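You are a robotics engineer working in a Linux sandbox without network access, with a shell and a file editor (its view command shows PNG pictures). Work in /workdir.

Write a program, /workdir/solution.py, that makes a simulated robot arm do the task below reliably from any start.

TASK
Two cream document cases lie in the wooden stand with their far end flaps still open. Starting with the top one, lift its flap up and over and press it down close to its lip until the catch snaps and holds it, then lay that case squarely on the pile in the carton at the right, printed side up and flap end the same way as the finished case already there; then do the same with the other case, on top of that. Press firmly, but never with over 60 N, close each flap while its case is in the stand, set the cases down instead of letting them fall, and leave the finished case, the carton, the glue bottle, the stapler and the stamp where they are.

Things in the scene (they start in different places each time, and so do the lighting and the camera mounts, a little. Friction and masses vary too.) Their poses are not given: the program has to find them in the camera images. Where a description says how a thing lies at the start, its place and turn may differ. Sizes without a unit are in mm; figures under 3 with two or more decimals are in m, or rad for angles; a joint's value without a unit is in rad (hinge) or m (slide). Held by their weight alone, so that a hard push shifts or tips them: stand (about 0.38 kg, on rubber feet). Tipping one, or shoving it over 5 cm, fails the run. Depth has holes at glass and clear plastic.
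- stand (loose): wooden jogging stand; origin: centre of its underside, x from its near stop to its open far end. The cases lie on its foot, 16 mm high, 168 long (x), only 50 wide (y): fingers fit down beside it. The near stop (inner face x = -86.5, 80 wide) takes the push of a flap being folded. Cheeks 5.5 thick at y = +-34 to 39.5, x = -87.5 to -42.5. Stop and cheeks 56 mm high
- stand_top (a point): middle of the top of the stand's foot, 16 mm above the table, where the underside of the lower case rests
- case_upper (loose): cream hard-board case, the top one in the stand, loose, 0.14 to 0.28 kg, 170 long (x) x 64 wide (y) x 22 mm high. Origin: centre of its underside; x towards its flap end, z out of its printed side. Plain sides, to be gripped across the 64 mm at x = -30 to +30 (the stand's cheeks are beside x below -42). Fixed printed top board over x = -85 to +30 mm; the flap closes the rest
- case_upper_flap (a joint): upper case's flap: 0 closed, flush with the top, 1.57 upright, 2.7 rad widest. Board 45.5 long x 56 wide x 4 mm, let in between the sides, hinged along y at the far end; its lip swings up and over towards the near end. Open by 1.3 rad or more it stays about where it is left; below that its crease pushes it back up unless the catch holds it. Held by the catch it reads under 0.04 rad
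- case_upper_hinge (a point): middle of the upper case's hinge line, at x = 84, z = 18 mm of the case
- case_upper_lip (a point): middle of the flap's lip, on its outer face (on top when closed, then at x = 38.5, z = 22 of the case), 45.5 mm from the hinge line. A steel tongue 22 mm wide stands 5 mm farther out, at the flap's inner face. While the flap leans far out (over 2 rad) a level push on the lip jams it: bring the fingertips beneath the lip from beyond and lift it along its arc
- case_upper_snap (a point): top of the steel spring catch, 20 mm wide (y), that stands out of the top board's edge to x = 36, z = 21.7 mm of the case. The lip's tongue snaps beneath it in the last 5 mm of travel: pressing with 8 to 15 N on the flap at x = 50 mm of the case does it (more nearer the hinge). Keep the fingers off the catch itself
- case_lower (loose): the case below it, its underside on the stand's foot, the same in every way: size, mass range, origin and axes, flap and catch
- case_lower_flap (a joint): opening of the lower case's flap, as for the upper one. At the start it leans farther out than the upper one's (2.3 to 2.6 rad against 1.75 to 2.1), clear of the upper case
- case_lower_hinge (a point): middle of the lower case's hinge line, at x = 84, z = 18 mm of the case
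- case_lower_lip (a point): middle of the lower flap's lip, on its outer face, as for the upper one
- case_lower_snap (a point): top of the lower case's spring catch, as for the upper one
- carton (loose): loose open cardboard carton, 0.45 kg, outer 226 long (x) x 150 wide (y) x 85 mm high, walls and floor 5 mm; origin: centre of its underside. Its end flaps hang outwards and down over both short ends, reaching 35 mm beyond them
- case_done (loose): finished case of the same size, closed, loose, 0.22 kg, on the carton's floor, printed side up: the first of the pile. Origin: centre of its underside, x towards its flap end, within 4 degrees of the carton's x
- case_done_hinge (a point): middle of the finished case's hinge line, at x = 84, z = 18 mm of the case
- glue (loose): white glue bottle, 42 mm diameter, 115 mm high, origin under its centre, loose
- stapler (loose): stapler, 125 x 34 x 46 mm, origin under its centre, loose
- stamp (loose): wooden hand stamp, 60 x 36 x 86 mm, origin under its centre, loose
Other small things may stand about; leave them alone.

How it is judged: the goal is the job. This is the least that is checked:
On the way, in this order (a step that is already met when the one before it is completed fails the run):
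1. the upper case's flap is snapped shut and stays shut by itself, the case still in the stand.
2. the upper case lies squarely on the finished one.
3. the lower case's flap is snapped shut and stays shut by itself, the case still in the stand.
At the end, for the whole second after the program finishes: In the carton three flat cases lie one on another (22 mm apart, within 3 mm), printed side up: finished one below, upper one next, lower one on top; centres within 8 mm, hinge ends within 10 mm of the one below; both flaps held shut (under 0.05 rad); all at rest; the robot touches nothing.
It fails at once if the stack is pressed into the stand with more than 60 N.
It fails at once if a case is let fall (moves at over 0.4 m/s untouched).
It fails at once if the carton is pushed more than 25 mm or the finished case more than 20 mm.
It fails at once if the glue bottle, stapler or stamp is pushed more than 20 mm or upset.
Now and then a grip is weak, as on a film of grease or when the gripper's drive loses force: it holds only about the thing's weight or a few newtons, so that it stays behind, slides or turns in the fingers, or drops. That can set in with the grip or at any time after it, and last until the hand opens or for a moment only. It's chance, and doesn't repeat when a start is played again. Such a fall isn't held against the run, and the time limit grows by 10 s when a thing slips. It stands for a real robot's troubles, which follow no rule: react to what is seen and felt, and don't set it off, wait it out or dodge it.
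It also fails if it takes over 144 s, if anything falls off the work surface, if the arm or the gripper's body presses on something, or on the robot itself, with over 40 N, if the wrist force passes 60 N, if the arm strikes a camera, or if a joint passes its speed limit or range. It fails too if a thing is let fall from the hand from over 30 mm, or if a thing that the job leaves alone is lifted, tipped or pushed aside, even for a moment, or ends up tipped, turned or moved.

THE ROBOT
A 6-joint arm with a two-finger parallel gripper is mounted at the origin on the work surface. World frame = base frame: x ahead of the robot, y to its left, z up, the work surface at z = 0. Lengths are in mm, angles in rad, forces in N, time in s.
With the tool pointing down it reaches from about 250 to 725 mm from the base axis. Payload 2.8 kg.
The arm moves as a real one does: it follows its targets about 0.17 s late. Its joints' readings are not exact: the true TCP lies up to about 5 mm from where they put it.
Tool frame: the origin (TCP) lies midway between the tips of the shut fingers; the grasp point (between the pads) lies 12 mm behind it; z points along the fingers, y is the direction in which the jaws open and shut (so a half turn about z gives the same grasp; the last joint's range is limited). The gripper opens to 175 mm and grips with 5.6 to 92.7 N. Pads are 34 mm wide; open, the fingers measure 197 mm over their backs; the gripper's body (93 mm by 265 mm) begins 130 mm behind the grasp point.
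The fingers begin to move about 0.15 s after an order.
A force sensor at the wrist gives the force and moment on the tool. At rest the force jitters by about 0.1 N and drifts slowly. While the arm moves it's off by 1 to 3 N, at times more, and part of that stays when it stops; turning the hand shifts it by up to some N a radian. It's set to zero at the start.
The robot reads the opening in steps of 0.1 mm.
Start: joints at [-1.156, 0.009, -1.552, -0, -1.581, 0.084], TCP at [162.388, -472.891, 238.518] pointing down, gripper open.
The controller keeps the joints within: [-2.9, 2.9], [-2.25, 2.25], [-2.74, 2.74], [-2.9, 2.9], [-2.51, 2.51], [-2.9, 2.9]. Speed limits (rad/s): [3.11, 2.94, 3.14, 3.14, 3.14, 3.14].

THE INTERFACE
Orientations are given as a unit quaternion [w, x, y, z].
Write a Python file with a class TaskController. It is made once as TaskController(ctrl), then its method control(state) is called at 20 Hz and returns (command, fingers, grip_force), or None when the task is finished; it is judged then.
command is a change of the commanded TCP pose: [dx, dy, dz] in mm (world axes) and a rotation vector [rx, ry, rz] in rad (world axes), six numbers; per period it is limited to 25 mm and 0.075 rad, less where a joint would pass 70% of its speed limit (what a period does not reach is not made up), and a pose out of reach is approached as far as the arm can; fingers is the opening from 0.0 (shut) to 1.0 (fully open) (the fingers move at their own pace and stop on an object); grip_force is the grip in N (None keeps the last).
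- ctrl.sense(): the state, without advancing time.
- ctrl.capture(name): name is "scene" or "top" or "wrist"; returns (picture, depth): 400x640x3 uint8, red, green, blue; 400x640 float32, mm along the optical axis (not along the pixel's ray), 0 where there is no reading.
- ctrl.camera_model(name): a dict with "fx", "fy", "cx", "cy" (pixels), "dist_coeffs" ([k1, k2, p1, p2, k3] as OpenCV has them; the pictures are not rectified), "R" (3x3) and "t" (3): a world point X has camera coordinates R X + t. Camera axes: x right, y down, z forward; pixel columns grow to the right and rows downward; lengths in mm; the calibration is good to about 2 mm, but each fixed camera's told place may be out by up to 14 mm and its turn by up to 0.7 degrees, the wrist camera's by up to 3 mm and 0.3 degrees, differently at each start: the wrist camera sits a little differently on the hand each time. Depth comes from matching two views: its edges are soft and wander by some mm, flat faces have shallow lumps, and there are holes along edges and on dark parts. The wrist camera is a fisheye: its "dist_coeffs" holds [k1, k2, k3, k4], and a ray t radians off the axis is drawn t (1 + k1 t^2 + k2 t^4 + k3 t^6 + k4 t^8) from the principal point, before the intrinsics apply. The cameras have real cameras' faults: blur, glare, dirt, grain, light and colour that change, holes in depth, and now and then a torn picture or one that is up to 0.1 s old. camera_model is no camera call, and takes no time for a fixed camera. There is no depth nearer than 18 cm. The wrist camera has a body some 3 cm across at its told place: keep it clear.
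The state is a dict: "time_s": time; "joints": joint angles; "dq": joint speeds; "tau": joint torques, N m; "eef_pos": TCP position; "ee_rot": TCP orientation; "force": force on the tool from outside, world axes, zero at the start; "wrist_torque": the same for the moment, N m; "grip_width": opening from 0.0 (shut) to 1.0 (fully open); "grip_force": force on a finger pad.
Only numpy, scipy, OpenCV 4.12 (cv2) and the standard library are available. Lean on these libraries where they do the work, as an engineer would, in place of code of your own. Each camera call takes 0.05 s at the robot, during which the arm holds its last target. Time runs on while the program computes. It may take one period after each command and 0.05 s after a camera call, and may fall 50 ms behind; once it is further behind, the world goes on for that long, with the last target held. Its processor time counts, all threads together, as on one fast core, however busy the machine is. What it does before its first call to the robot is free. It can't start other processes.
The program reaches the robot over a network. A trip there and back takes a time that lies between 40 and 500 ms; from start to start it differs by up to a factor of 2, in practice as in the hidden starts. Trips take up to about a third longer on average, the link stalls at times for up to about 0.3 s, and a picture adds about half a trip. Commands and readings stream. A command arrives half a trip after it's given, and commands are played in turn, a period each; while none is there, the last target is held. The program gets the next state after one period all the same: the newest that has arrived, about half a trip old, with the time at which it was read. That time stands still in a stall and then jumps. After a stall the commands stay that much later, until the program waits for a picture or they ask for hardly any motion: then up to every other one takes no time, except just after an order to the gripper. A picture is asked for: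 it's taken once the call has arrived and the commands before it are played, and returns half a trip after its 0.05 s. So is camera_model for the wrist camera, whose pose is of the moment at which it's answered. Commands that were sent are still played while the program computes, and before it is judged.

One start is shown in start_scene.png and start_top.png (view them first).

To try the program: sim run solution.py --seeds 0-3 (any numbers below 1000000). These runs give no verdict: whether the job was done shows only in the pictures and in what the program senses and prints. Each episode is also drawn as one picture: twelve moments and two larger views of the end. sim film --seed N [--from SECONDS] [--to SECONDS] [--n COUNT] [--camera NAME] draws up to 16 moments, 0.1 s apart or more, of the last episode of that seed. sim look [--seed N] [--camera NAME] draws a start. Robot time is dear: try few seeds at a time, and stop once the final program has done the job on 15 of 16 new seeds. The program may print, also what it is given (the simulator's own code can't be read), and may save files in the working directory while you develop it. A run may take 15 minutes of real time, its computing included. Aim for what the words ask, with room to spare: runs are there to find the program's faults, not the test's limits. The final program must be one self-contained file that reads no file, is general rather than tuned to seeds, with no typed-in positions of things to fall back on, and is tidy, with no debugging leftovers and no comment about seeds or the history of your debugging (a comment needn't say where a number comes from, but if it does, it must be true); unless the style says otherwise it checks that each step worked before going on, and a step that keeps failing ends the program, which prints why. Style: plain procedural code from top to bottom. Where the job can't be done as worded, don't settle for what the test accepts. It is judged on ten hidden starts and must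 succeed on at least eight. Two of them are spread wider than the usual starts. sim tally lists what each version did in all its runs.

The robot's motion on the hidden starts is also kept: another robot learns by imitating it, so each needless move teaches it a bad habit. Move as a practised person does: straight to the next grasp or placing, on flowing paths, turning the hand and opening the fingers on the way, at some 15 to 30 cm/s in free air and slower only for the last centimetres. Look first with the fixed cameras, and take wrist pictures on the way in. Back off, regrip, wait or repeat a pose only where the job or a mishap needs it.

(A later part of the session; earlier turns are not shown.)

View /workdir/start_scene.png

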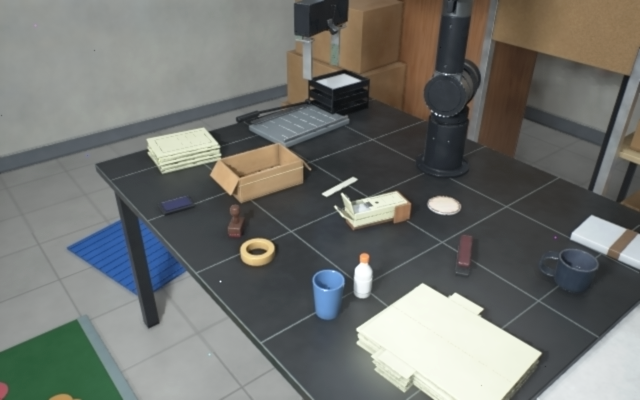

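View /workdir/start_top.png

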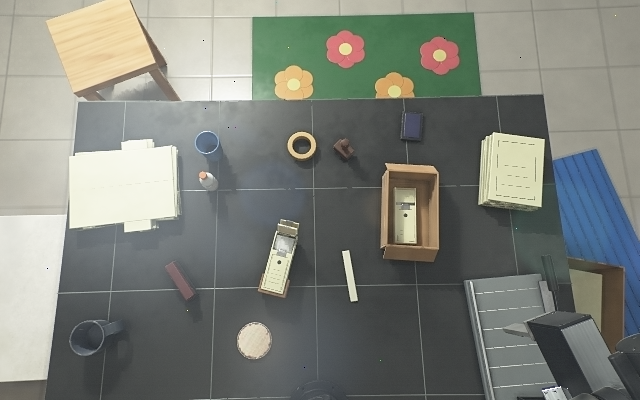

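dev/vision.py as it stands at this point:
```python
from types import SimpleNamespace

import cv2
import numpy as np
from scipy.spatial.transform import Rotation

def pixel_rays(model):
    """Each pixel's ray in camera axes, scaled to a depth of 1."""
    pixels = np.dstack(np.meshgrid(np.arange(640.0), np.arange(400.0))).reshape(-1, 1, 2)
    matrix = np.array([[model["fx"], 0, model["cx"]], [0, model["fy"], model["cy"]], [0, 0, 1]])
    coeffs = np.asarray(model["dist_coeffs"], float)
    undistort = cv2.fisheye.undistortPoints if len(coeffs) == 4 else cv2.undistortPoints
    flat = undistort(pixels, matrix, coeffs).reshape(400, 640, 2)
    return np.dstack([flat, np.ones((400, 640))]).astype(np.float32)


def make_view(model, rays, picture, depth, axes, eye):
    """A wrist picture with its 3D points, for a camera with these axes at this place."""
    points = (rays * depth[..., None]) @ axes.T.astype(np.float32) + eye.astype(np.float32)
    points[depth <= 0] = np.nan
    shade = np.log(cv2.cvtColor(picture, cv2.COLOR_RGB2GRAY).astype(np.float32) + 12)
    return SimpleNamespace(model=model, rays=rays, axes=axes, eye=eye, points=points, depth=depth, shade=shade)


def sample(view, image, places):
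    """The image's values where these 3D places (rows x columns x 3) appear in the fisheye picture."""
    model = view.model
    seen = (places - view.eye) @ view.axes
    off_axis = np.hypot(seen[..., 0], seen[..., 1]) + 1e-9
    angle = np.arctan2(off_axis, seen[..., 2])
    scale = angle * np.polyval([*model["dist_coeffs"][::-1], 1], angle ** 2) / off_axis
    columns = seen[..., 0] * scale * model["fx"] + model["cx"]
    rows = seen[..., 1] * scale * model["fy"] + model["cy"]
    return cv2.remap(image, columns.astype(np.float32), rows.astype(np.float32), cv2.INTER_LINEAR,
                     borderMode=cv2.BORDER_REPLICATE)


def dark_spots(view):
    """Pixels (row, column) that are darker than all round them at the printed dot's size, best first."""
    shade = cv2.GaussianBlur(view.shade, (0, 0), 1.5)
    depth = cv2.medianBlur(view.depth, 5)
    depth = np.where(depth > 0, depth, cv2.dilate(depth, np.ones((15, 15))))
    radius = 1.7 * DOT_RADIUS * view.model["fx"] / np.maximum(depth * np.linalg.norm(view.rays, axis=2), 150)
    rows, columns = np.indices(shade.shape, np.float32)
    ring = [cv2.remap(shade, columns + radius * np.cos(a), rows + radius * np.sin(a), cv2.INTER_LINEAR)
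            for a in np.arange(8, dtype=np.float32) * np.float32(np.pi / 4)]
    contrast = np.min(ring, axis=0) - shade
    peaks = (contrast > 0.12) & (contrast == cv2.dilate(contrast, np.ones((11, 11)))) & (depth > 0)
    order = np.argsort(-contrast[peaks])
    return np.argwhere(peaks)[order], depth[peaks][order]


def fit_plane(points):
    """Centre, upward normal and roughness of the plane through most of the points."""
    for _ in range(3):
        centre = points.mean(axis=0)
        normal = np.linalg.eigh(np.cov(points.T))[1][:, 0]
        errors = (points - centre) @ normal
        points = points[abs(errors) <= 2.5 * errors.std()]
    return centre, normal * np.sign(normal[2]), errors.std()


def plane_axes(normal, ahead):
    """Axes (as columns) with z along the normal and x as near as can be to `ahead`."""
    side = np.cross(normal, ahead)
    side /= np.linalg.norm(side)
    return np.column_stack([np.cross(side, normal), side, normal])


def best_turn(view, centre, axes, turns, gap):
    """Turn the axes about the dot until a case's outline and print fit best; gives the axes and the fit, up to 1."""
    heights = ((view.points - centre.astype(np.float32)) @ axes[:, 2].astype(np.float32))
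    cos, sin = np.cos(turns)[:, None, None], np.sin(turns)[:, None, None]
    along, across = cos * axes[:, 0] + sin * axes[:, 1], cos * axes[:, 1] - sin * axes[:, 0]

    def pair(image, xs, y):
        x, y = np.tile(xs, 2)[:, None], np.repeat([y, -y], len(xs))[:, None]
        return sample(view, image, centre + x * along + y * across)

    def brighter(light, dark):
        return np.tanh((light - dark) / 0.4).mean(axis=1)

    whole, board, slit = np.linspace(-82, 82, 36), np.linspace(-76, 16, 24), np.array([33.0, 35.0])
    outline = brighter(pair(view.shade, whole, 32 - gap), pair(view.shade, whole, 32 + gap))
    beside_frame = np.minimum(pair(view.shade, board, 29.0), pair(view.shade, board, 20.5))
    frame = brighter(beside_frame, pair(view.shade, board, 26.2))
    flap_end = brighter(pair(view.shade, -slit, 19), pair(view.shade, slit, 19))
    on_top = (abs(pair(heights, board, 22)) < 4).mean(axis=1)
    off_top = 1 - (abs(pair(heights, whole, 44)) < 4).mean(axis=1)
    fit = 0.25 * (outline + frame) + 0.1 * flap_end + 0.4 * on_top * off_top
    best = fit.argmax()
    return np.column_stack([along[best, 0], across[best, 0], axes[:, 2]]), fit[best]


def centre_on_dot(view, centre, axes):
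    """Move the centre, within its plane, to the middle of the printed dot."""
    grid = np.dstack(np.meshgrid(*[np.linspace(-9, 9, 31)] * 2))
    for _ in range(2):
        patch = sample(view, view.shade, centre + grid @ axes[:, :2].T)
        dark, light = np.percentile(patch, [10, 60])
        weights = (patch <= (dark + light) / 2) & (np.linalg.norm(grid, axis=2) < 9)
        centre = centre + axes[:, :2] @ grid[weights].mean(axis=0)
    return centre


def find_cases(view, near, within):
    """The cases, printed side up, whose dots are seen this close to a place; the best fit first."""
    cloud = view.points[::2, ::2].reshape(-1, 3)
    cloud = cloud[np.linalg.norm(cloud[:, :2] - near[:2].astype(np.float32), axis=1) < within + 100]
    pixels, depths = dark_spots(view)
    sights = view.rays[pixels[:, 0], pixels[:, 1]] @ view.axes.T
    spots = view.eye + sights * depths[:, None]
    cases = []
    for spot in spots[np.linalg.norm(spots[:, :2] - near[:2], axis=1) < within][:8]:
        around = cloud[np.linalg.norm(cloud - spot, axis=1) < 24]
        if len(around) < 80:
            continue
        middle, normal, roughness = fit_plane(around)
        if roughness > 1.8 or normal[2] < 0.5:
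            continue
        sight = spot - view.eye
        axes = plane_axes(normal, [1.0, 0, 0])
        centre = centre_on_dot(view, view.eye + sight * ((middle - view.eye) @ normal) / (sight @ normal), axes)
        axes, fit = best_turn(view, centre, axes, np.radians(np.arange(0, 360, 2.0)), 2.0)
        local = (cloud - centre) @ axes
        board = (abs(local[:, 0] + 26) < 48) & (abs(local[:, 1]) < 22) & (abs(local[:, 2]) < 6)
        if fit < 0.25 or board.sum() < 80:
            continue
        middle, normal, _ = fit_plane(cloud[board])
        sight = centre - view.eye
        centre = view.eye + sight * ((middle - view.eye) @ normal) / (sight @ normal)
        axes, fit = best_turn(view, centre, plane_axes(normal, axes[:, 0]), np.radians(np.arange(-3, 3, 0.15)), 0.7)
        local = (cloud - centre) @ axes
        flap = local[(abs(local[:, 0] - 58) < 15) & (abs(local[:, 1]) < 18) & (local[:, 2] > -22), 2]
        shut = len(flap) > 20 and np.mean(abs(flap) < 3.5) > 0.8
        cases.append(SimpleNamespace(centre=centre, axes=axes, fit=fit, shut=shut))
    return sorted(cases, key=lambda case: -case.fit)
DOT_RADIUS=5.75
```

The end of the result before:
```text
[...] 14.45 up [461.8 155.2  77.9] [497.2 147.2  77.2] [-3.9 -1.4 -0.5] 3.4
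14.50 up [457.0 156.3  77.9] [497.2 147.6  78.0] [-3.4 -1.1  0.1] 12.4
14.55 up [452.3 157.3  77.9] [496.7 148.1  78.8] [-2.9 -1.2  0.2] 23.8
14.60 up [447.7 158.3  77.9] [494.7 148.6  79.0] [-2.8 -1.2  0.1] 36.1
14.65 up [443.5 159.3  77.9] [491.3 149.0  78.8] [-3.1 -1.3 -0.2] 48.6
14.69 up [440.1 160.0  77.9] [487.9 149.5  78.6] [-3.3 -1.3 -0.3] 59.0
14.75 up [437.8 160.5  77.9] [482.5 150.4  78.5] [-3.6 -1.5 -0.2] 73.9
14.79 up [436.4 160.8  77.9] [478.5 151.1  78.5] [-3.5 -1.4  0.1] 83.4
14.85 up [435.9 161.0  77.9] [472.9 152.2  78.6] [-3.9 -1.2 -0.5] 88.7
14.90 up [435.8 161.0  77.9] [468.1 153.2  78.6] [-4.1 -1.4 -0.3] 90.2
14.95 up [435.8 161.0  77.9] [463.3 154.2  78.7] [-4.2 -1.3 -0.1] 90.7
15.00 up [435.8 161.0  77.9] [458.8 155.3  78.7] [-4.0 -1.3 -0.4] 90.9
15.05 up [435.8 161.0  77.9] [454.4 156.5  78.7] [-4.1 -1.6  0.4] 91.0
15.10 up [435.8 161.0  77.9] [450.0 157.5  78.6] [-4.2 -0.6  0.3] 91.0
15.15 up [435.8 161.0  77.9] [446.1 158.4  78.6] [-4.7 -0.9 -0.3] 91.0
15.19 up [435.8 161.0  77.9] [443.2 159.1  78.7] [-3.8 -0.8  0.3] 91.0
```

```bash
cd /workdir; cat > solution.py <<'E'
"""Snap two document cases shut in their stand and stack them on the finished one in the carton.

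The top camera finds the stand and the carton roughly; the wrist camera finds each case exactly, by its printed
dot and its outline. The job is one generator, do_job, that yields a command for each control period.

A pose is [x, y, z, yaw, pitch, roll] in mm and rad. A case's pose is that of the middle of its top, x towards the
flap end. The hand's pose is that of the TCP, z up along the fingers, x towards the wrist camera.
"""
from types import SimpleNamespace

import cv2
import numpy as np
from scipy.spatial.transform import Rotation

# The robot
PERIOD = 0.05
FULL_OPENING = 175.0
FINGER_HALF_WIDTH = 17.0
FINGER_THICKNESS = 11.0
STIFFNESS = 7.0                 # N/mm, of the arm pressing down
UPRIGHT_REACH = 750.0           # beyond this the hand leans outwards to spare the elbow
HAND_LENGTH = 407.0             # from the wrist joint to the TCP
HAND_TO_TOOL = Rotation.from_euler("x", np.pi)

# The cases
CASE_WIDTH, CASE_HEIGHT = 64.0, 22.0
DOT_RADIUS = 5.75
HINGE_X, FLAP_LENGTH, FLAP_THICKNESS, TONGUE_REACH = 84.0, 45.5, 4.0, 50.5
WIDEST_FLAP = {"upper": 2.15, "lower": 2.7}

# Plan views as (x from, x to, half width, height), each drawn over the one before; no height means "either"
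STAND_SHAPE = [(-125, 110, 58, 0), (-100, 110, 44, None), (-82, 28, 26, 60), (38, 72, 24, 48), (88, 104, 22, 80)]
CARTON_SHAPE = [(-135, 135, 98, 0), (-135, 135, 86, None), (-120, 120, 76, 68), (-106, 106, 66, None),
                (-92, 92, 52, 10), (-92, 92, 42, None), (-70, 70, 20, 27)]
MAP_CORNER, MAP_CELLS, MAP_CELL = np.array([60.0, -660.0]), (150, 220), 6.0

# The motions
FAST, MEDIUM, SLOW = 260.0, 160.0, 45.0     # mm/s
FOLDING_SPEED = 80.0
TURN_RATE = 1.2                 # rad/s
SMOOTHING = np.hanning(10)[1:-1] / np.hanning(10).sum()
TRAVEL_HEIGHT = 140.0           # a carried case clears the carton and the glue bottle
PRESS_RADIUS = 39.0             # from the hinge to where the fingertips' near edge presses the flap
PRESS_FORCE, SET_DOWN_FORCE = 19.0, 6.0
GRIP_FORCE = 18.0               # ample for the weight, yet a case that lands early slides instead of being crushed
GRIP_DEPTH = 18.0               # fingertips stay above the case underneath
APPROACH_OPENING, RELEASE_OPENING = 86.0, 80.0
TRIES = 4


class JobFailed(Exception):
    """A step has kept failing; the message says which."""


# ---------------------------------------------------------------- poses

def rotation(pose):
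    return Rotation.from_euler("ZYX", pose[3:])


def make_pose(place, turn):
    return np.r_[place, turn.as_euler("ZYX")]


def shifted(pose, x=0.0, y=0.0, z=0.0):
    """The pose moved along its own axes."""
    return np.r_[pose[:3] + rotation(pose).apply([x, y, z]), pose[3:]]


def level(pose, height=None):
    """The pose without its tilt, and at another height if one is given."""
    return np.r_[pose[:2], pose[2] if height is None else height, pose[3], 0.0, 0.0]


def relative(pose, frame):
    """The pose as seen from the frame."""
    back = rotation(frame).inv()
    return make_pose(back.apply(pose[:3] - frame[:3]), back * rotation(pose))


def tilt(pose):
    return np.hypot(pose[4], pose[5])


def hand_pose(state):
    return make_pose(state["eef_pos"], Rotation.from_quat(np.roll(state["ee_rot"], -1)) * HAND_TO_TOOL)


# ---------------------------------------------------------------- the top camera

def pixel_rays(model):
    """Each pixel's ray in camera axes, scaled to a depth of 1."""
    pixels = np.dstack(np.meshgrid(np.arange(640.0), np.arange(400.0))).reshape(-1, 1, 2)
    matrix = np.array([[model["fx"], 0, model["cx"]], [0, model["fy"], model["cy"]], [0, 0, 1]])
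    coeffs = np.asarray(model["dist_coeffs"], float)
    undistort = cv2.fisheye.undistortPoints if len(coeffs) == 4 else cv2.undistortPoints
    flat = undistort(pixels, matrix, coeffs).reshape(400, 640, 2)
    return np.dstack([flat, np.ones((400, 640))]).astype(np.float32)


def fit_plane(points):
    """A point on, the upward normal of and the roughness of the plane through most of the points."""
    for _ in range(3):
        middle = points.mean(axis=0)
        normal = np.linalg.eigh(np.cov(points.T))[1][:, 0]
        errors = (points - middle) @ normal
        points = points[abs(errors) <= 2.5 * errors.std()]
    return middle, normal * np.sign(normal[2]), errors.std()


def height_map(points):
    """Plan view of the points' heights above the work surface."""
    cells = ((points[:, :2] - MAP_CORNER) // MAP_CELL).astype(int)
    inside = (cells >= 0).all(axis=1) & (cells < MAP_CELLS).all(axis=1) & (abs(points[:, 2] - 80) < 120)
    points, index = points[inside], np.ravel_multi_index(cells[inside].T, MAP_CELLS)
    middle, normal, _ = fit_plane(points[abs(points[:, 2] - np.median(points[:, 2])) < 15][::10])
    counts = np.bincount(index, minlength=np.prod(MAP_CELLS)).reshape(MAP_CELLS).astype(float)
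    sums = np.bincount(index, (points - middle) @ normal, counts.size).reshape(MAP_CELLS)
    filled = cv2.blur(sums, (3, 3)) / np.maximum(cv2.blur(counts, (3, 3)), 1e-3)
    return np.where(counts > 0, sums / np.maximum(counts, 1), filled).clip(0, 95).astype(np.float32)


def match_shape(heights, shape, yaws):
    """The pose on the work surface at which the shape best fits the height map, and the misfit in mm."""
    half = 27
    grid_x, grid_y = np.mgrid[-half:half + 1, -half:half + 1] * MAP_CELL
    fits = []
    for yaw in yaws:
        along = np.cos(yaw) * grid_x + np.sin(yaw) * grid_y
        across = np.cos(yaw) * grid_y - np.sin(yaw) * grid_x
        template, mask = np.zeros((2, *grid_x.shape), np.float32)
        for start, end, half_width, height in shape:
            part = (along >= start) & (along <= end) & (abs(across) <= half_width)
            template[part], mask[part] = height or 0, height is not None
        errors = cv2.matchTemplate(heights, template, cv2.TM_SQDIFF, mask=mask) / mask.sum()
        cell = np.array(np.unravel_index(errors.argmin(), errors.shape))
        fits.append((np.r_[MAP_CORNER + (cell + half + 0.5) * MAP_CELL, 0, yaw, 0, 0], np.sqrt(errors.min())))
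    return min(fits, key=lambda fit: fit[1])


def survey(ctrl):
    """Rough poses of the stand and the carton."""
    model = ctrl.camera_model("top")
    rays = pixel_rays(model)
    for _ in range(TRIES):
        depth = ctrl.capture("top")[1]
        heights = height_map(((rays * depth[..., None])[depth > 0] - model["t"]) @ model["R"])
        stand, stand_misfit = match_shape(heights, STAND_SHAPE, np.radians(np.arange(-180, 180, 7.5)))
        carton, carton_misfit = match_shape(heights, CARTON_SHAPE, np.radians(np.arange(-90, 90, 7.5)))
        if stand_misfit < 16 and carton_misfit < 24:
            return stand, carton
    raise JobFailed("the top camera does not show the stand and the carton")


# ---------------------------------------------------------------- the wrist camera

def wrist_camera(ctrl, state):
    """The wrist camera's lens and its told place on the hand; the arm must be at rest."""
    model = ctrl.camera_model("wrist")
    hand = hand_pose(state)
    to_hand = rotation(hand).as_matrix().T
    return SimpleNamespace(model=model, rays=pixel_rays(model), axes=to_hand @ model["R"].T,
                           eye=to_hand @ (-model["R"].T @ model["t"] - hand[:3]))


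def make_view(camera, hand, picture, depth):
    """A wrist picture with the world point of each pixel."""
    axes, eye = rotation(hand).as_matrix() @ camera.axes, shifted(hand, *camera.eye)[:3]
    points = (camera.rays * depth[..., None]) @ axes.T.astype(np.float32) + eye.astype(np.float32)
    points[depth <= 0] = np.nan
    shade = np.log(cv2.cvtColor(picture, cv2.COLOR_RGB2GRAY).astype(np.float32) + 12)
    return SimpleNamespace(camera=camera, hand=hand, axes=axes, eye=eye, points=points, depth=depth, shade=shade)


def finger_offset(view, opening):
    """How far from their true place on the hand the open fingers appear, in x and y."""
    x, y, z = rotation(view.hand).inv().apply(view.points[view.depth > 0] - view.hand[:3]).T
    offsets = []
    for side in (1, -1):
        outward = side * y - opening / 2
        pad = (abs(z - 28) < 16) & (abs(x) < 10) & (abs(outward) < 8)
        front = (abs(z - 28) < 16) & (abs(x - FINGER_HALF_WIDTH) < 10) & (abs(outward - 5) < 9)
        if min(pad.sum(), front.sum()) < 40:
            return np.zeros(3)
        offsets.append([np.percentile(x[front], 80) - FINGER_HALF_WIDTH, side * np.median(outward[pad]), 0])
    return np.mean(offsets, axis=0)


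def sample(view, image, places):
    """The image's values where these world points (rows x columns x 3) appear through the fisheye."""
    model = view.camera.model
    seen = (places - view.eye) @ view.axes
    off_axis = np.hypot(seen[..., 0], seen[..., 1]) + 1e-9
    angle = np.arctan2(off_axis, seen[..., 2])
    scale = angle * np.polyval([*model["dist_coeffs"][::-1], 1], angle ** 2) / off_axis
    columns = (seen[..., 0] * scale * model["fx"] + model["cx"]).astype(np.float32)
    rows = (seen[..., 1] * scale * model["fy"] + model["cy"]).astype(np.float32)
    return cv2.remap(image, columns, rows, cv2.INTER_LINEAR, borderMode=cv2.BORDER_REPLICATE)


def dark_spots(view):
    """World points that are darker than all round them at the printed dot's size, the clearest first."""
    rays = view.camera.rays
    shade = cv2.GaussianBlur(view.shade, (0, 0), 1.5)
    depth = cv2.medianBlur(view.depth, 5)
    depth = np.where(depth > 0, depth, cv2.dilate(depth, np.ones((15, 15))))
    radius = 1.7 * DOT_RADIUS * float(view.camera.model["fx"]) / np.maximum(depth * np.linalg.norm(rays, axis=2), 150)
    rows, columns = np.indices(shade.shape, np.float32)
    ring = [cv2.remap(shade, columns + radius * np.cos(angle), rows + radius * np.sin(angle), cv2.INTER_LINEAR)
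            for angle in np.linspace(0, 2 * np.pi, 8, endpoint=False, dtype=np.float32)]
    contrast = np.min(ring, axis=0) - shade
    peaks = (contrast > 0.1) & (contrast == cv2.dilate(contrast, np.ones((11, 11)))) & (depth > 0)
    spots = view.eye + (rays[peaks] * depth[peaks][:, None]) @ view.axes.T
    return spots[np.argsort(-contrast[peaks])]


def onto_plane(view, point, middle, normal, ahead):
    """Where the line of sight to the point meets a plane, and axes there with x as near to `ahead` as can be."""
    sight = point - view.eye
    side = np.cross(normal, ahead)
    side /= np.linalg.norm(side)
    centre = view.eye + sight * ((middle - view.eye) @ normal) / (sight @ normal)
    return centre, np.column_stack([np.cross(side, normal), side, normal])


def centre_of_dot(view, centre, axes):
    """The middle of the printed dot near this point of a plane, or None if there is no round dot."""
    grid = np.dstack(np.meshgrid(*[np.linspace(-10, 10, 35)] * 2))
    radius = np.linalg.norm(grid, axis=2)
    for _ in range(3):
        patch = sample(view, view.shade, centre + grid @ axes[:, :2].T)
        dark = (patch <= np.percentile(patch, [8, 60]).mean()) & (radius < 9)
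        if not dark.any():
            return None
        centre = centre + axes[:, :2] @ grid[dark].mean(axis=0)
    inside, outside = patch[radius < DOT_RADIUS - 1.5], patch[radius > DOT_RADIUS + 2]
    return centre if np.percentile(outside, 5) > np.percentile(inside, 90) + 0.05 else None


def best_turn(view, centre, axes, turns, slack):
    """Turn the axes about the dot until a case's outline and print fit best; gives the axes and the fit, up to 1."""
    heights = (view.points - centre.astype(np.float32)) @ axes[:, 2].astype(np.float32)
    cos, sin = np.cos(turns)[:, None, None], np.sin(turns)[:, None, None]
    along, across = cos * axes[:, 0] + sin * axes[:, 1], cos * axes[:, 1] - sin * axes[:, 0]

    def both_sides(image, xs, y):
        x, y = np.tile(xs, 2)[:, None], np.repeat([y, -y], len(xs))[:, None]
        return sample(view, image, centre + x * along + y * across)

    def brighter(xs, y, other_xs, other_y):
        difference = both_sides(view.shade, xs, y) - both_sides(view.shade, other_xs, other_y)
        return np.tanh(difference / 0.4).mean(axis=1)

    whole, board, slit = np.linspace(-82, 82, 36), np.linspace(-76, 16, 24), np.array([33.0, 35.0])
    outline = brighter(whole, CASE_WIDTH / 2 - slack, whole, CASE_WIDTH / 2 + slack)
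    printed_frame = brighter(board, 29.0, board, 26.2)
    flap_end = brighter(-slit, 19.0, slit, 19.0)
    on_top = (abs(both_sides(heights, board, 22.0)) < 4).mean(axis=1)
    off_top = 1 - (abs(both_sides(heights, whole, 44.0)) < 4).mean(axis=1)
    fit = 0.25 * (outline + printed_frame) + 0.1 * flap_end + 0.4 * on_top * off_top
    best = fit.argmax()
    return np.column_stack([along[best, 0], across[best, 0], axes[:, 2]]), fit[best]


def case_at(view, cloud, spot):
    """The case whose dot is this dark spot, or None."""
    around = cloud[np.linalg.norm(cloud - spot, axis=1) < 24]
    if len(around) < 50:
        return None
    middle, normal, roughness = fit_plane(around)
    if roughness > 2 or normal[2] < 0.4:
        return None
    centre, axes = onto_plane(view, spot, middle, normal, [1.0, 0.0, 0.0])
    centre = centre_of_dot(view, centre, axes)
    if centre is None:
        return None
    axes, fit = best_turn(view, centre, axes, np.radians(np.arange(0, 360, 2.0)), slack=2.0)
    x, y, z = ((cloud - centre) @ axes).T
    board = (abs(x + 26) < 48) & (abs(y) < 22) & (abs(z) < 6)
    if fit < 0.38 or board.sum() < 80:
        return None
    centre, axes = onto_plane(view, centre, *fit_plane(cloud[board])[:2], axes[:, 0])
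    axes, _ = best_turn(view, centre, axes, np.radians(np.arange(-3, 3, 0.15)), slack=0.7)
    x, y, z = ((cloud - centre) @ axes).T
    flap = z[(abs(x - 58) < 15) & (abs(y) < 18) & (z > -CASE_HEIGHT)]
    return SimpleNamespace(pose=make_pose(centre, Rotation.from_matrix(axes)), fit=fit,
                           shut=len(flap) > 20 and np.mean(abs(flap) < 3.5) > 0.8)


def find_cases(view, near, within):
    """The cases seen printed side up within this distance of a pose, in plan; the best fit first."""
    cloud = view.points[::2, ::2].reshape(-1, 3)
    cloud = cloud[np.linalg.norm(cloud[:, :2] - near[:2], axis=1) < within + 100]
    spots = dark_spots(view)
    spots = spots[np.linalg.norm(spots[:, :2] - near[:2], axis=1) < within][:12]
    cases = [case_at(view, cloud, spot) for spot in spots]
    return sorted(filter(None, cases), key=lambda case: -case.fit)


# ---------------------------------------------------------------- moving and feeling

def command(robot, goal):
    """One period's command. The hand follows a running mean of its goals, which rounds corners, starts and stops."""
    robot.goals = np.vstack([robot.goals[1:], goal])
    before, robot.sent = robot.sent, SMOOTHING @ robot.goals
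    turn = (rotation(robot.sent) * rotation(before).inv()).as_rotvec()
    return np.r_[robot.sent[:3] - before[:3], turn], robot.opening / FULL_OPENING, GRIP_FORCE


def move(robot, *legs, unless=lambda: False):
    """Run through (pose, speed) legs without stopping; gives False if it was broken off."""
    poses = np.array([robot.goals[-1], *(pose for pose, _ in legs)])
    steps = np.diff(poses, axis=0)
    durations = np.maximum(np.linalg.norm(steps[:, :3], axis=1) / [speed for _, speed in legs],
                           np.linalg.norm(steps[:, 3:], axis=1) / TURN_RATE)
    times = np.r_[0, np.cumsum(durations)]
    for time in np.linspace(0, times[-1], int(times[-1] / PERIOD) + 2)[1:]:
        if unless():
            return False
        yield command(robot, [np.interp(time, times, column) for column in poses.T])
    return True


def hold(robot, periods):
    for _ in range(periods):
        yield command(robot, robot.goals[-1])


def felt_force(robot):
    """The force on the hand beyond what was read at the last wrist picture."""
    return robot.state["force"] - robot.rest_force


def opening(robot):
    return robot.state["grip_width"] * FULL_OPENING


def press_down(robot, force, lowest):
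    """Sink until this force is felt; gives False if it is not felt by the lowest height.

    The goal only ever leads the height last read by as much as makes that force, so late readings do no harm.
    """
    lead = force / STIFFNESS + 0.3
    for _ in range(int(6 / PERIOD)):
        if felt_force(robot)[2] >= force:
            return True
        height = robot.state["eef_pos"][2]
        if height < lowest:
            break
        goal = robot.goals[-1].copy()
        goal[2] = min(goal[2], height - lead)
        lead += 0.01
        yield command(robot, goal)
    return False


def take_view(robot, settle=4):
    """Let the hand come to rest and take a wrist picture."""
    yield from hold(robot, len(SMOOTHING) - 1 + settle)
    picture, depth = robot.ctrl.capture("wrist")
    robot.state = robot.ctrl.sense()
    robot.rest_force = robot.state["force"]
    return make_view(robot.camera, hand_pose(robot.state), picture, depth)


def look_for_case(robot, near, what):
    """The case near a pose. If it isn't made out, say for glare or dirt, look again from a little aside."""
    for attempt in range(TRIES):
        if attempt:
            yield from move(robot, (shifted(robot.goals[-1], -8, 8 * (-1) ** attempt, 12), MEDIUM))
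        cases = find_cases((yield from take_view(robot)), near, 55)
        if cases:
            return cases[0]
    raise JobFailed(f"the wrist camera does not show {what}")


# ---------------------------------------------------------------- closing a flap

def folding_pose(case_pose, angle):
    """Hand pose at which the shut fingers' near side bears on the flap when it is open by this angle.

    While the flap leans out the fingertips are beneath the lip and rise faster than it does, so that friction
    lifts it instead of jamming it. From upright on, their near edge rides on the flap, close to the lip.
    """
    cos, sin = np.cos(angle), np.sin(angle)
    if cos < 0:
        out = max(FLAP_THICKNESS * sin - FLAP_LENGTH * cos, -TONGUE_REACH * cos)
        beneath = np.interp(angle, [np.pi / 2, 2.15, 2.7], [FLAP_LENGTH - PRESS_RADIUS, 12, 26])
        up = FLAP_LENGTH * sin + FLAP_THICKNESS * cos - beneath
    else:
        out, up = FLAP_THICKNESS * sin - PRESS_RADIUS * cos, PRESS_RADIUS * sin + FLAP_THICKNESS * cos
    edge = shifted(case_pose, HINGE_X + out, 0, up - FLAP_THICKNESS)
    edge[4] = -max(0.0, np.hypot(*edge[:2]) + FINGER_HALF_WIDTH - UPRIGHT_REACH) / HAND_LENGTH
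    return shifted(edge, FINGER_HALF_WIDTH)


def fold_and_press(robot, case_pose, widest):
    """Come down beyond the flap, swing it over and press it home; gives the height of the top as felt, or None."""
    arc = [folding_pose(case_pose, angle) for angle in np.linspace(widest, 0, 28)]
    start, top = shifted(arc[0], 6, 0, -2), case_pose[2]
    over_flap = np.r_[shifted(start, 4)[:2], top + 62, start[3:]]
    robot.opening = 0.0
    yield from move(robot, (over_flap, MEDIUM), (start, MEDIUM))
    folded = yield from move(robot, *((pose, FOLDING_SPEED) for pose in arc[:-3]), (arc[-1], SLOW),
                             unless=lambda: np.hypot(*felt_force(robot)[:2]) > 10)
    if not folded:
        yield from move(robot, (shifted(robot.goals[-1], 12), MEDIUM), (over_flap, MEDIUM))
        yield from move(robot, (level(case_pose, top + 62), MEDIUM))
        return None
    pressed = yield from press_down(robot, PRESS_FORCE, top - 8)
    felt_top = robot.state["eef_pos"][2] + 0.5
    yield from move(robot, (level(arc[-1], top + 12), MEDIUM))
    return felt_top if pressed else None


def close_flap(robot, name, case):
    """Snap the flap shut and check that it stays so; gives the case as then seen, from above its middle."""
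    for _ in range(TRIES):
        case_pose = level(case.pose)
        felt_top = yield from fold_and_press(robot, case_pose, WIDEST_FLAP[name])
        yield from hold(robot, 1)
        robot.opening = APPROACH_OPENING
        yield from move(robot, (shifted(case_pose, z=18), MEDIUM))
        case = yield from look_for_case(robot, case_pose, f"the {name} case")
        if case.shut:
            if felt_top is not None:
                error = np.clip(felt_top - case.pose[2], -5, 5)
                robot.camera.eye[2] += error
                case.pose[2] += error
            return case
        print(f"The {name} flap has not caught.")
        yield from move(robot, (shifted(case_pose, 25, 0, 64), MEDIUM))
    raise JobFailed(f"the {name} flap does not stay shut")


# ---------------------------------------------------------------- moving a case

def holding(robot):
    return abs(opening(robot) - CASE_WIDTH) < 6


def grip(robot, case):
    """Come down on the case's middle and grip it; gives False, with the fingers open again, if that fails."""
    case_pose = case.pose if tilt(case.pose) > 0.06 else level(case.pose)
    robot.opening = APPROACH_OPENING
    reached = yield from move(robot, (shifted(case_pose, z=10), MEDIUM), (shifted(case_pose, z=-GRIP_DEPTH), 2 * SLOW),
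                              unless=lambda: felt_force(robot)[2] > 12)
    yield from hold(robot, len(SMOOTHING) - 2)
    if reached:
        robot.opening = 0.0
        for _ in range(int(2 / PERIOD)):
            yield from hold(robot, 1)
            if holding(robot) and robot.state["grip_force"] > 0.6 * GRIP_FORCE:
                return True
    robot.opening = APPROACH_OPENING
    yield from hold(robot, 6)
    return False


def carry(robot, above):
    """Lift the case clear and take it to this pose above the pile; gives False if it is lost on the way."""
    start = robot.goals[-1]
    legs = [(shifted(start, z=8), 2 * SLOW)]
    if np.linalg.norm(above[:2] - start[:2]) > 40:
        lifted, arrived = level(shifted(start, z=40), TRAVEL_HEIGHT), level(above, TRAVEL_HEIGHT)
        legs += [(level(lifted, TRAVEL_HEIGHT - 20), MEDIUM), (0.88 * lifted + 0.12 * arrived, FAST),
                 (0.12 * lifted + 0.88 * arrived, FAST)]
    return (yield from move(robot, *legs, (above, MEDIUM), unless=lambda: not holding(robot)))


def pose_in_hand(robot):
    """How the case sits in the fingers, which let it slide and turn only within their own plane; None if it's gone."""
    for _ in range(2):
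        view = yield from take_view(robot, settle=0)
        if not holding(robot):
            return None
        for case in find_cases(view, view.hand, 45):
            x, y, z, _, pitch, _ = relative(case.pose, view.hand)
            if z > -15:
                return np.array([x, y, z, 0, pitch if abs(pitch) > 0.04 else 0, 0])
    return np.array([0, 0, GRIP_DEPTH, 0, 0, 0])


def set_down(robot, target, in_hand):
    """Lower the held case until it is felt to rest at the target, and let go."""
    turn = rotation(target) * rotation(in_hand).inv()
    hand = make_pose(target[:3] - turn.apply(in_hand[:3]), turn)
    up = np.array([0, 0, 1, 0, 0, 0])
    yield from move(robot, (hand + 40 * up, MEDIUM), (hand + 10 * up, MEDIUM), (hand - 0.3 * up, SLOW),
                    unless=lambda: not holding(robot) or felt_force(robot)[2] > 2 * SET_DOWN_FORCE)
    if holding(robot):
        yield from press_down(robot, SET_DOWN_FORCE, hand[2] - 3)
    robot.opening = RELEASE_OPENING
    yield from hold(robot, 4)


def lies_on(case, pile):
    """Whether the case lies shut, flat and square on the pile's top case."""
    offset = relative(case.pose, pile)
    hinge_offset = relative(shifted(case.pose, HINGE_X), shifted(pile, HINGE_X))
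    return (case.shut and tilt(case.pose) < 0.05 and abs(offset[2] - CASE_HEIGHT) < 5
            and np.hypot(*offset[:2]) < 5 and np.hypot(*hinge_offset[:2]) < 6.5)


def find_again(robot, name, places, pile):
    """Look for a case that is no longer in the hand, first from where the hand is, then from above the places."""
    robot.opening = APPROACH_OPENING
    here = robot.goals[-1]
    for place in [here, *places]:
        yield from move(robot, (level(place, TRAVEL_HEIGHT), MEDIUM if place is here else FAST))
        for case in find_cases((yield from take_view(robot)), place, 300):
            offset = relative(case.pose, pile)
            if case.shut and (np.hypot(*offset[:2]) > 30 or offset[2] > CASE_HEIGHT / 2):
                if np.linalg.norm(case.pose[:2] - place[:2]) < 40:
                    return case
                yield from move(robot, (level(case.pose, TRAVEL_HEIGHT), FAST))
                return (yield from look_for_case(robot, case.pose, f"the {name} case"))
    raise JobFailed(f"the {name} case is nowhere to be seen printed side up")


def stack_case(robot, name, case, pile):
    """Lay the case on the pile, picking it up again if it slips; gives the pile's new top."""
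    target = shifted(pile, z=CASE_HEIGHT)
    for _ in range(TRIES):
        source, in_hand = case.pose, None
        if (yield from grip(robot, case)) and (yield from carry(robot, shifted(pile, z=78))):
            in_hand = yield from pose_in_hand(robot)
        if in_hand is not None:
            yield from set_down(robot, target, in_hand)
        case = yield from find_again(robot, name, [level(source), (level(source) + pile) / 2, pile], pile)
        if lies_on(case, pile):
            return level(case.pose)
        print(f"The {name} case is not square on the pile; taking it again.")
    raise JobFailed(f"the {name} case does not come to lie on the pile")


# ---------------------------------------------------------------- the job

def do_job(robot):
    robot.sent = hand_pose(robot.state)
    robot.goals = np.tile(robot.sent, (len(SMOOTHING), 1))
    robot.camera = wrist_camera(robot.ctrl, robot.state)
    stand, carton = survey(robot.ctrl)

    # The way to the stand passes the carton. The picture there also shows how the camera sits on the hand.
    yield from move(robot, (shifted(carton, -60, 0, TRAVEL_HEIGHT), FAST))
    view = yield from take_view(robot)
    offset = finger_offset(view, opening(robot))
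    robot.camera.eye -= offset
    finished = find_cases(view, carton, 55)
    if finished:
        pile = level(shifted(finished[0].pose, *-offset))
    else:
        pile = level((yield from look_for_case(robot, carton, "the finished case")).pose)

    for name in ("upper", "lower"):
        robot.opening = APPROACH_OPENING
        yield from move(robot, (level(shifted(stand, 45), TRAVEL_HEIGHT), FAST))
        case = yield from look_for_case(robot, stand, f"the {name} case")
        case = yield from close_flap(robot, name, case)
        stand = level(case.pose)
        pile = yield from stack_case(robot, name, case, pile)
    print("Both cases are shut and stacked.")


class TaskController:
    def __init__(self, ctrl):
        self.robot = SimpleNamespace(ctrl=ctrl, opening=FULL_OPENING)
        self.job = do_job(self.robot)

    def control(self, state):
        self.robot.state = state
        try:
            return next(self.job, None)
        except JobFailed as reason:
            print(f"Stopping: {reason}.")
            return None
E
cat > dev/hook.py <<'E'


# ---- development logging
import pickle, sys, traceback
np.set_printoptions(suppress=True,precision=1,linewidth=170,floatmode='fixed')
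_D=SimpleNamespace(log=[],views=[],name='none',t=0,robot=None)
def _fmt(p): return np.r_[p[:3],np.degrees(p[3:])]
_mv=make_view
def make_view(camera,hand,picture,depth):
    _D.views.append((_D.robot.state['time_s'],camera.model,camera.axes,camera.eye.copy(),hand,picture,depth.astype(np.float32)))
    return _mv(camera,hand,picture,depth)
_fc=find_cases
def find_cases(view,near,within):
    r=_fc(view,near,within)
    print('%.1f'%_D.robot.state['time_s'],'v%d'%(len(_D.views)-1),*[f"{_fmt(c.pose)} {c.fit:.2f} {'shut' if c.shut else 'open'};" for c in r], 'rel',_fmt(relative(r[0].pose,view.hand)) if r else '')
    return r
_fo=finger_offset
def finger_offset(*a):
    r=_fo(*a);print('fingers',r);return r
_ms=match_shape
def match_shape(*a):
    r=_ms(*a);print('shape',_fmt(r[0])[[0,1,3]],'%.1f'%r[1]);return r
_pd=press_down
def press_down(robot,f,l):
    t=robot.state['time_s'];r=yield from _pd(robot,f,l)
    print('  press',r,'z %.1f goal %.1f'%(robot.state['eef_pos'][2],robot.goals[-1][2]),felt_force(robot),'%.2fs'%(robot.state['time_s']-t));return r
_lo=lies_on
def lies_on(c,p):
    print('  placed',_fmt(relative(c.pose,p)));return _lo(c,p)
_TC=TaskController
class TaskController(_TC):
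    def control(s,st):
        _D.robot=s.robot
        if not _D.log:
            _D.name='%03d'%(abs(s.robot.ctrl.camera_model('top')['t'][0]*1000)%1000);print('name',_D.name)
        try: r=_TC.control(s,st)
        except Exception: traceback.print_exc(file=sys.stdout);r=None
        g=s.job;tag=[]
        while g is not None and getattr(g,'gi_frame',None): tag.append(g.gi_code.co_name);g=g.gi_yieldfrom
        if r is not None and 'inject' in globals(): r=inject(s.robot,st,tag,r)
        _D.log.append((st,s.robot.sent.copy(),s.robot.opening,'/'.join(tag[1:])))
        if r is None: pickle.dump((_D.log,_D.views),open('/workdir/data/r%s.pkl'%_D.name,'wb'))
        return r
E
cat > dev/run.sh <<'E'
cd /workdir; cat solution.py dev/hook.py $2 > dev/try.py; sim run dev/try.py --seeds $1
E
sh dev/run.sh 0-1
```

```text
seed 0: ran (40.01 s, 0.44 s of it while the program computed)
  peaks (forces smoothed over 0.04 s; joint_speed as a share of its limit): {'wrist_N': 26.7, 'joint_speed': 0.29}
  printed:
    name 000
    shape [447.0 159.0 -15.0] 4.1
    shape [ 423.0 -249.0   15.0] 14.5
    fingers [-2.3 -0.3  0.0]
    3.2 v0 [ 410.0 -244.8   23.6    9.9    0.3    0.3] 0.71 shut; rel [  49.0    8.3 -117.3   -5.0    0.3    0.3]
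    6.1 v1 [438.6 160.3  59.6 -12.9   0.5  -0.1] 0.57 open; rel [-53.8  -0.6 -80.7   2.1   0.6  -0.2]
      press True z 56.9 goal 53.4 [-4.4 -1.3 19.4] 2.60s
    12.5 v2 [435.2 159.3  58.2 -12.0   0.5   0.1] 0.76 shut; rel [ -3.4  -1.3 -19.3   0.9   0.5   0.1]
    17.1 v3 [ 413.0 -242.8  120.8    9.8    0.4   -0.2] 0.58 shut; rel [ 0.8 -0.0 17.8 -0.0  0.5 -0.2]
      press True z 28.9 goal 27.5 [-1.2  0.5  8.2] 0.80s
    20.5 v4 [ 412.4 -243.9   46.6    9.4    0.3    0.5] 0.71 shut; rel [  1.2   0.0 -93.1  -0.5   0.2   0.5]
      placed [ 0.2  0.2 23.0 -0.4  0.3  0.5]
    23.2 v5 [436.8 160.6  35.2 -12.6   0.4  -0.3] 0.63 open; rel [ -43.5    2.4 -105.6   -0.5    0.4   -0.3]
      press True z 35.0 goal 31.7 [-4.2 -0.1 20.6] 1.75s
    29.6 v6 [433.1 157.6  35.5 -13.1   0.5  -0.1] 0.70 shut; rel [ -3.3  -3.4 -17.5  -0.4   0.5  -0.1]
    34.4 v7 [ 412.6 -243.0  143.7    9.1    0.5   -0.0] 0.59 shut; rel [ 0.8  0.1 17.8 -0.2  0.5  0.0]
      press True z 50.7 goal 49.3 [-0.8  0.9  7.4] 1.55s
    38.5 v8 [ 412.4 -243.7   68.5    9.4    0.2    0.3] 0.72 shut; rel [  1.0   0.0 -71.2  -0.0   0.2   0.2]
      placed [ 0.0  0.2 21.9 -0.1  0.2  0.3]
    Both cases are shut and stacked.
seed 1: ran (47.11 s, 0.45 s of it while the program computed)
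  peaks (forces smoothed over 0.04 s; joint_speed as a share of its limit): {'wrist_N': 29.5, 'joint_speed': 0.18}
  printed:
    name 331
    shape [399.0 255.0  30.0] 4.1
    shape [ 567.0 -195.0    7.5] 11.4
    fingers [-1.9  2.3  0.0]
    4.3 v0 [ 561.2 -210.9   24.2    6.0    0.4   -0.3] 0.79 shut; rel [  52.6  -14.3 -116.5   -1.4    0.4   -0.3]
    7.6 v1 [403.3 236.5  58.8  30.0   0.5   0.2] 0.75 open; rel [-50.8 -17.7 -81.5   0.1   0.6   0.1]
      press True z 56.8 goal 53.3 [-3.5 -1.5 19.4] 2.74s
    14.5 v2 [401.8 234.6  58.2  29.6   0.5   0.1] 0.77 shut; rel [ -2.4  -0.7 -18.6  -0.4   0.5   0.1]
    19.7 v3 [ 564.2 -212.3  121.0    5.7    0.5   -0.0] 0.56 shut; rel [ 1.0  0.1 17.7 -0.4  0.6 -0.0]
      press True z 28.3 goal 26.7 [-0.8  0.5  6.2] 2.05s
    24.7 v4 [ 563.6 -212.9   46.3    5.8    0.5    0.4] 0.71 shut; rel [  1.5   0.1 -93.6  -0.3   0.5   0.4]
      placed [ 0.3  0.0 22.1 -0.3  0.5  0.4]
    28.0 v5 [402.0 236.7  35.4  29.4   0.4   0.1] 0.75 open; rel [ -43.5    2.2 -105.0   -0.1    0.4    0.1]
      press True z 35.0 goal 31.5 [-4.9 -2.1 19.1] 2.30s
    35.2 v6 [399.9 234.1  35.6  29.4   0.5   0.1] 0.74 shut; rel [ -3.2  -1.0 -17.8   0.1   0.5   0.1]
    40.5 v7 [ 564.2 -212.2  142.7    5.5    0.5   -0.0] 0.56 shut; rel [ 1.0  0.1 17.5 -0.3  0.6  0.0]
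      press True z 50.3 goal 48.8 [-1.2  0.2  7.1] 2.22s
    45.5 v8 [ 563.8 -212.9   68.2    5.7    0.3    0.2] 0.74 shut; rel [  1.4   0.1 -71.7  -0.1   0.3   0.2]
      placed [ 0.2  0.0 21.9 -0.1  0.3  0.2]
    Both cases are shut and stacked.
seed 0 drawn, picture: /workdir/pics/film_15_0.png
seed 1 drawn, picture: /workdir/pics/film_15_1.png
2 run
```

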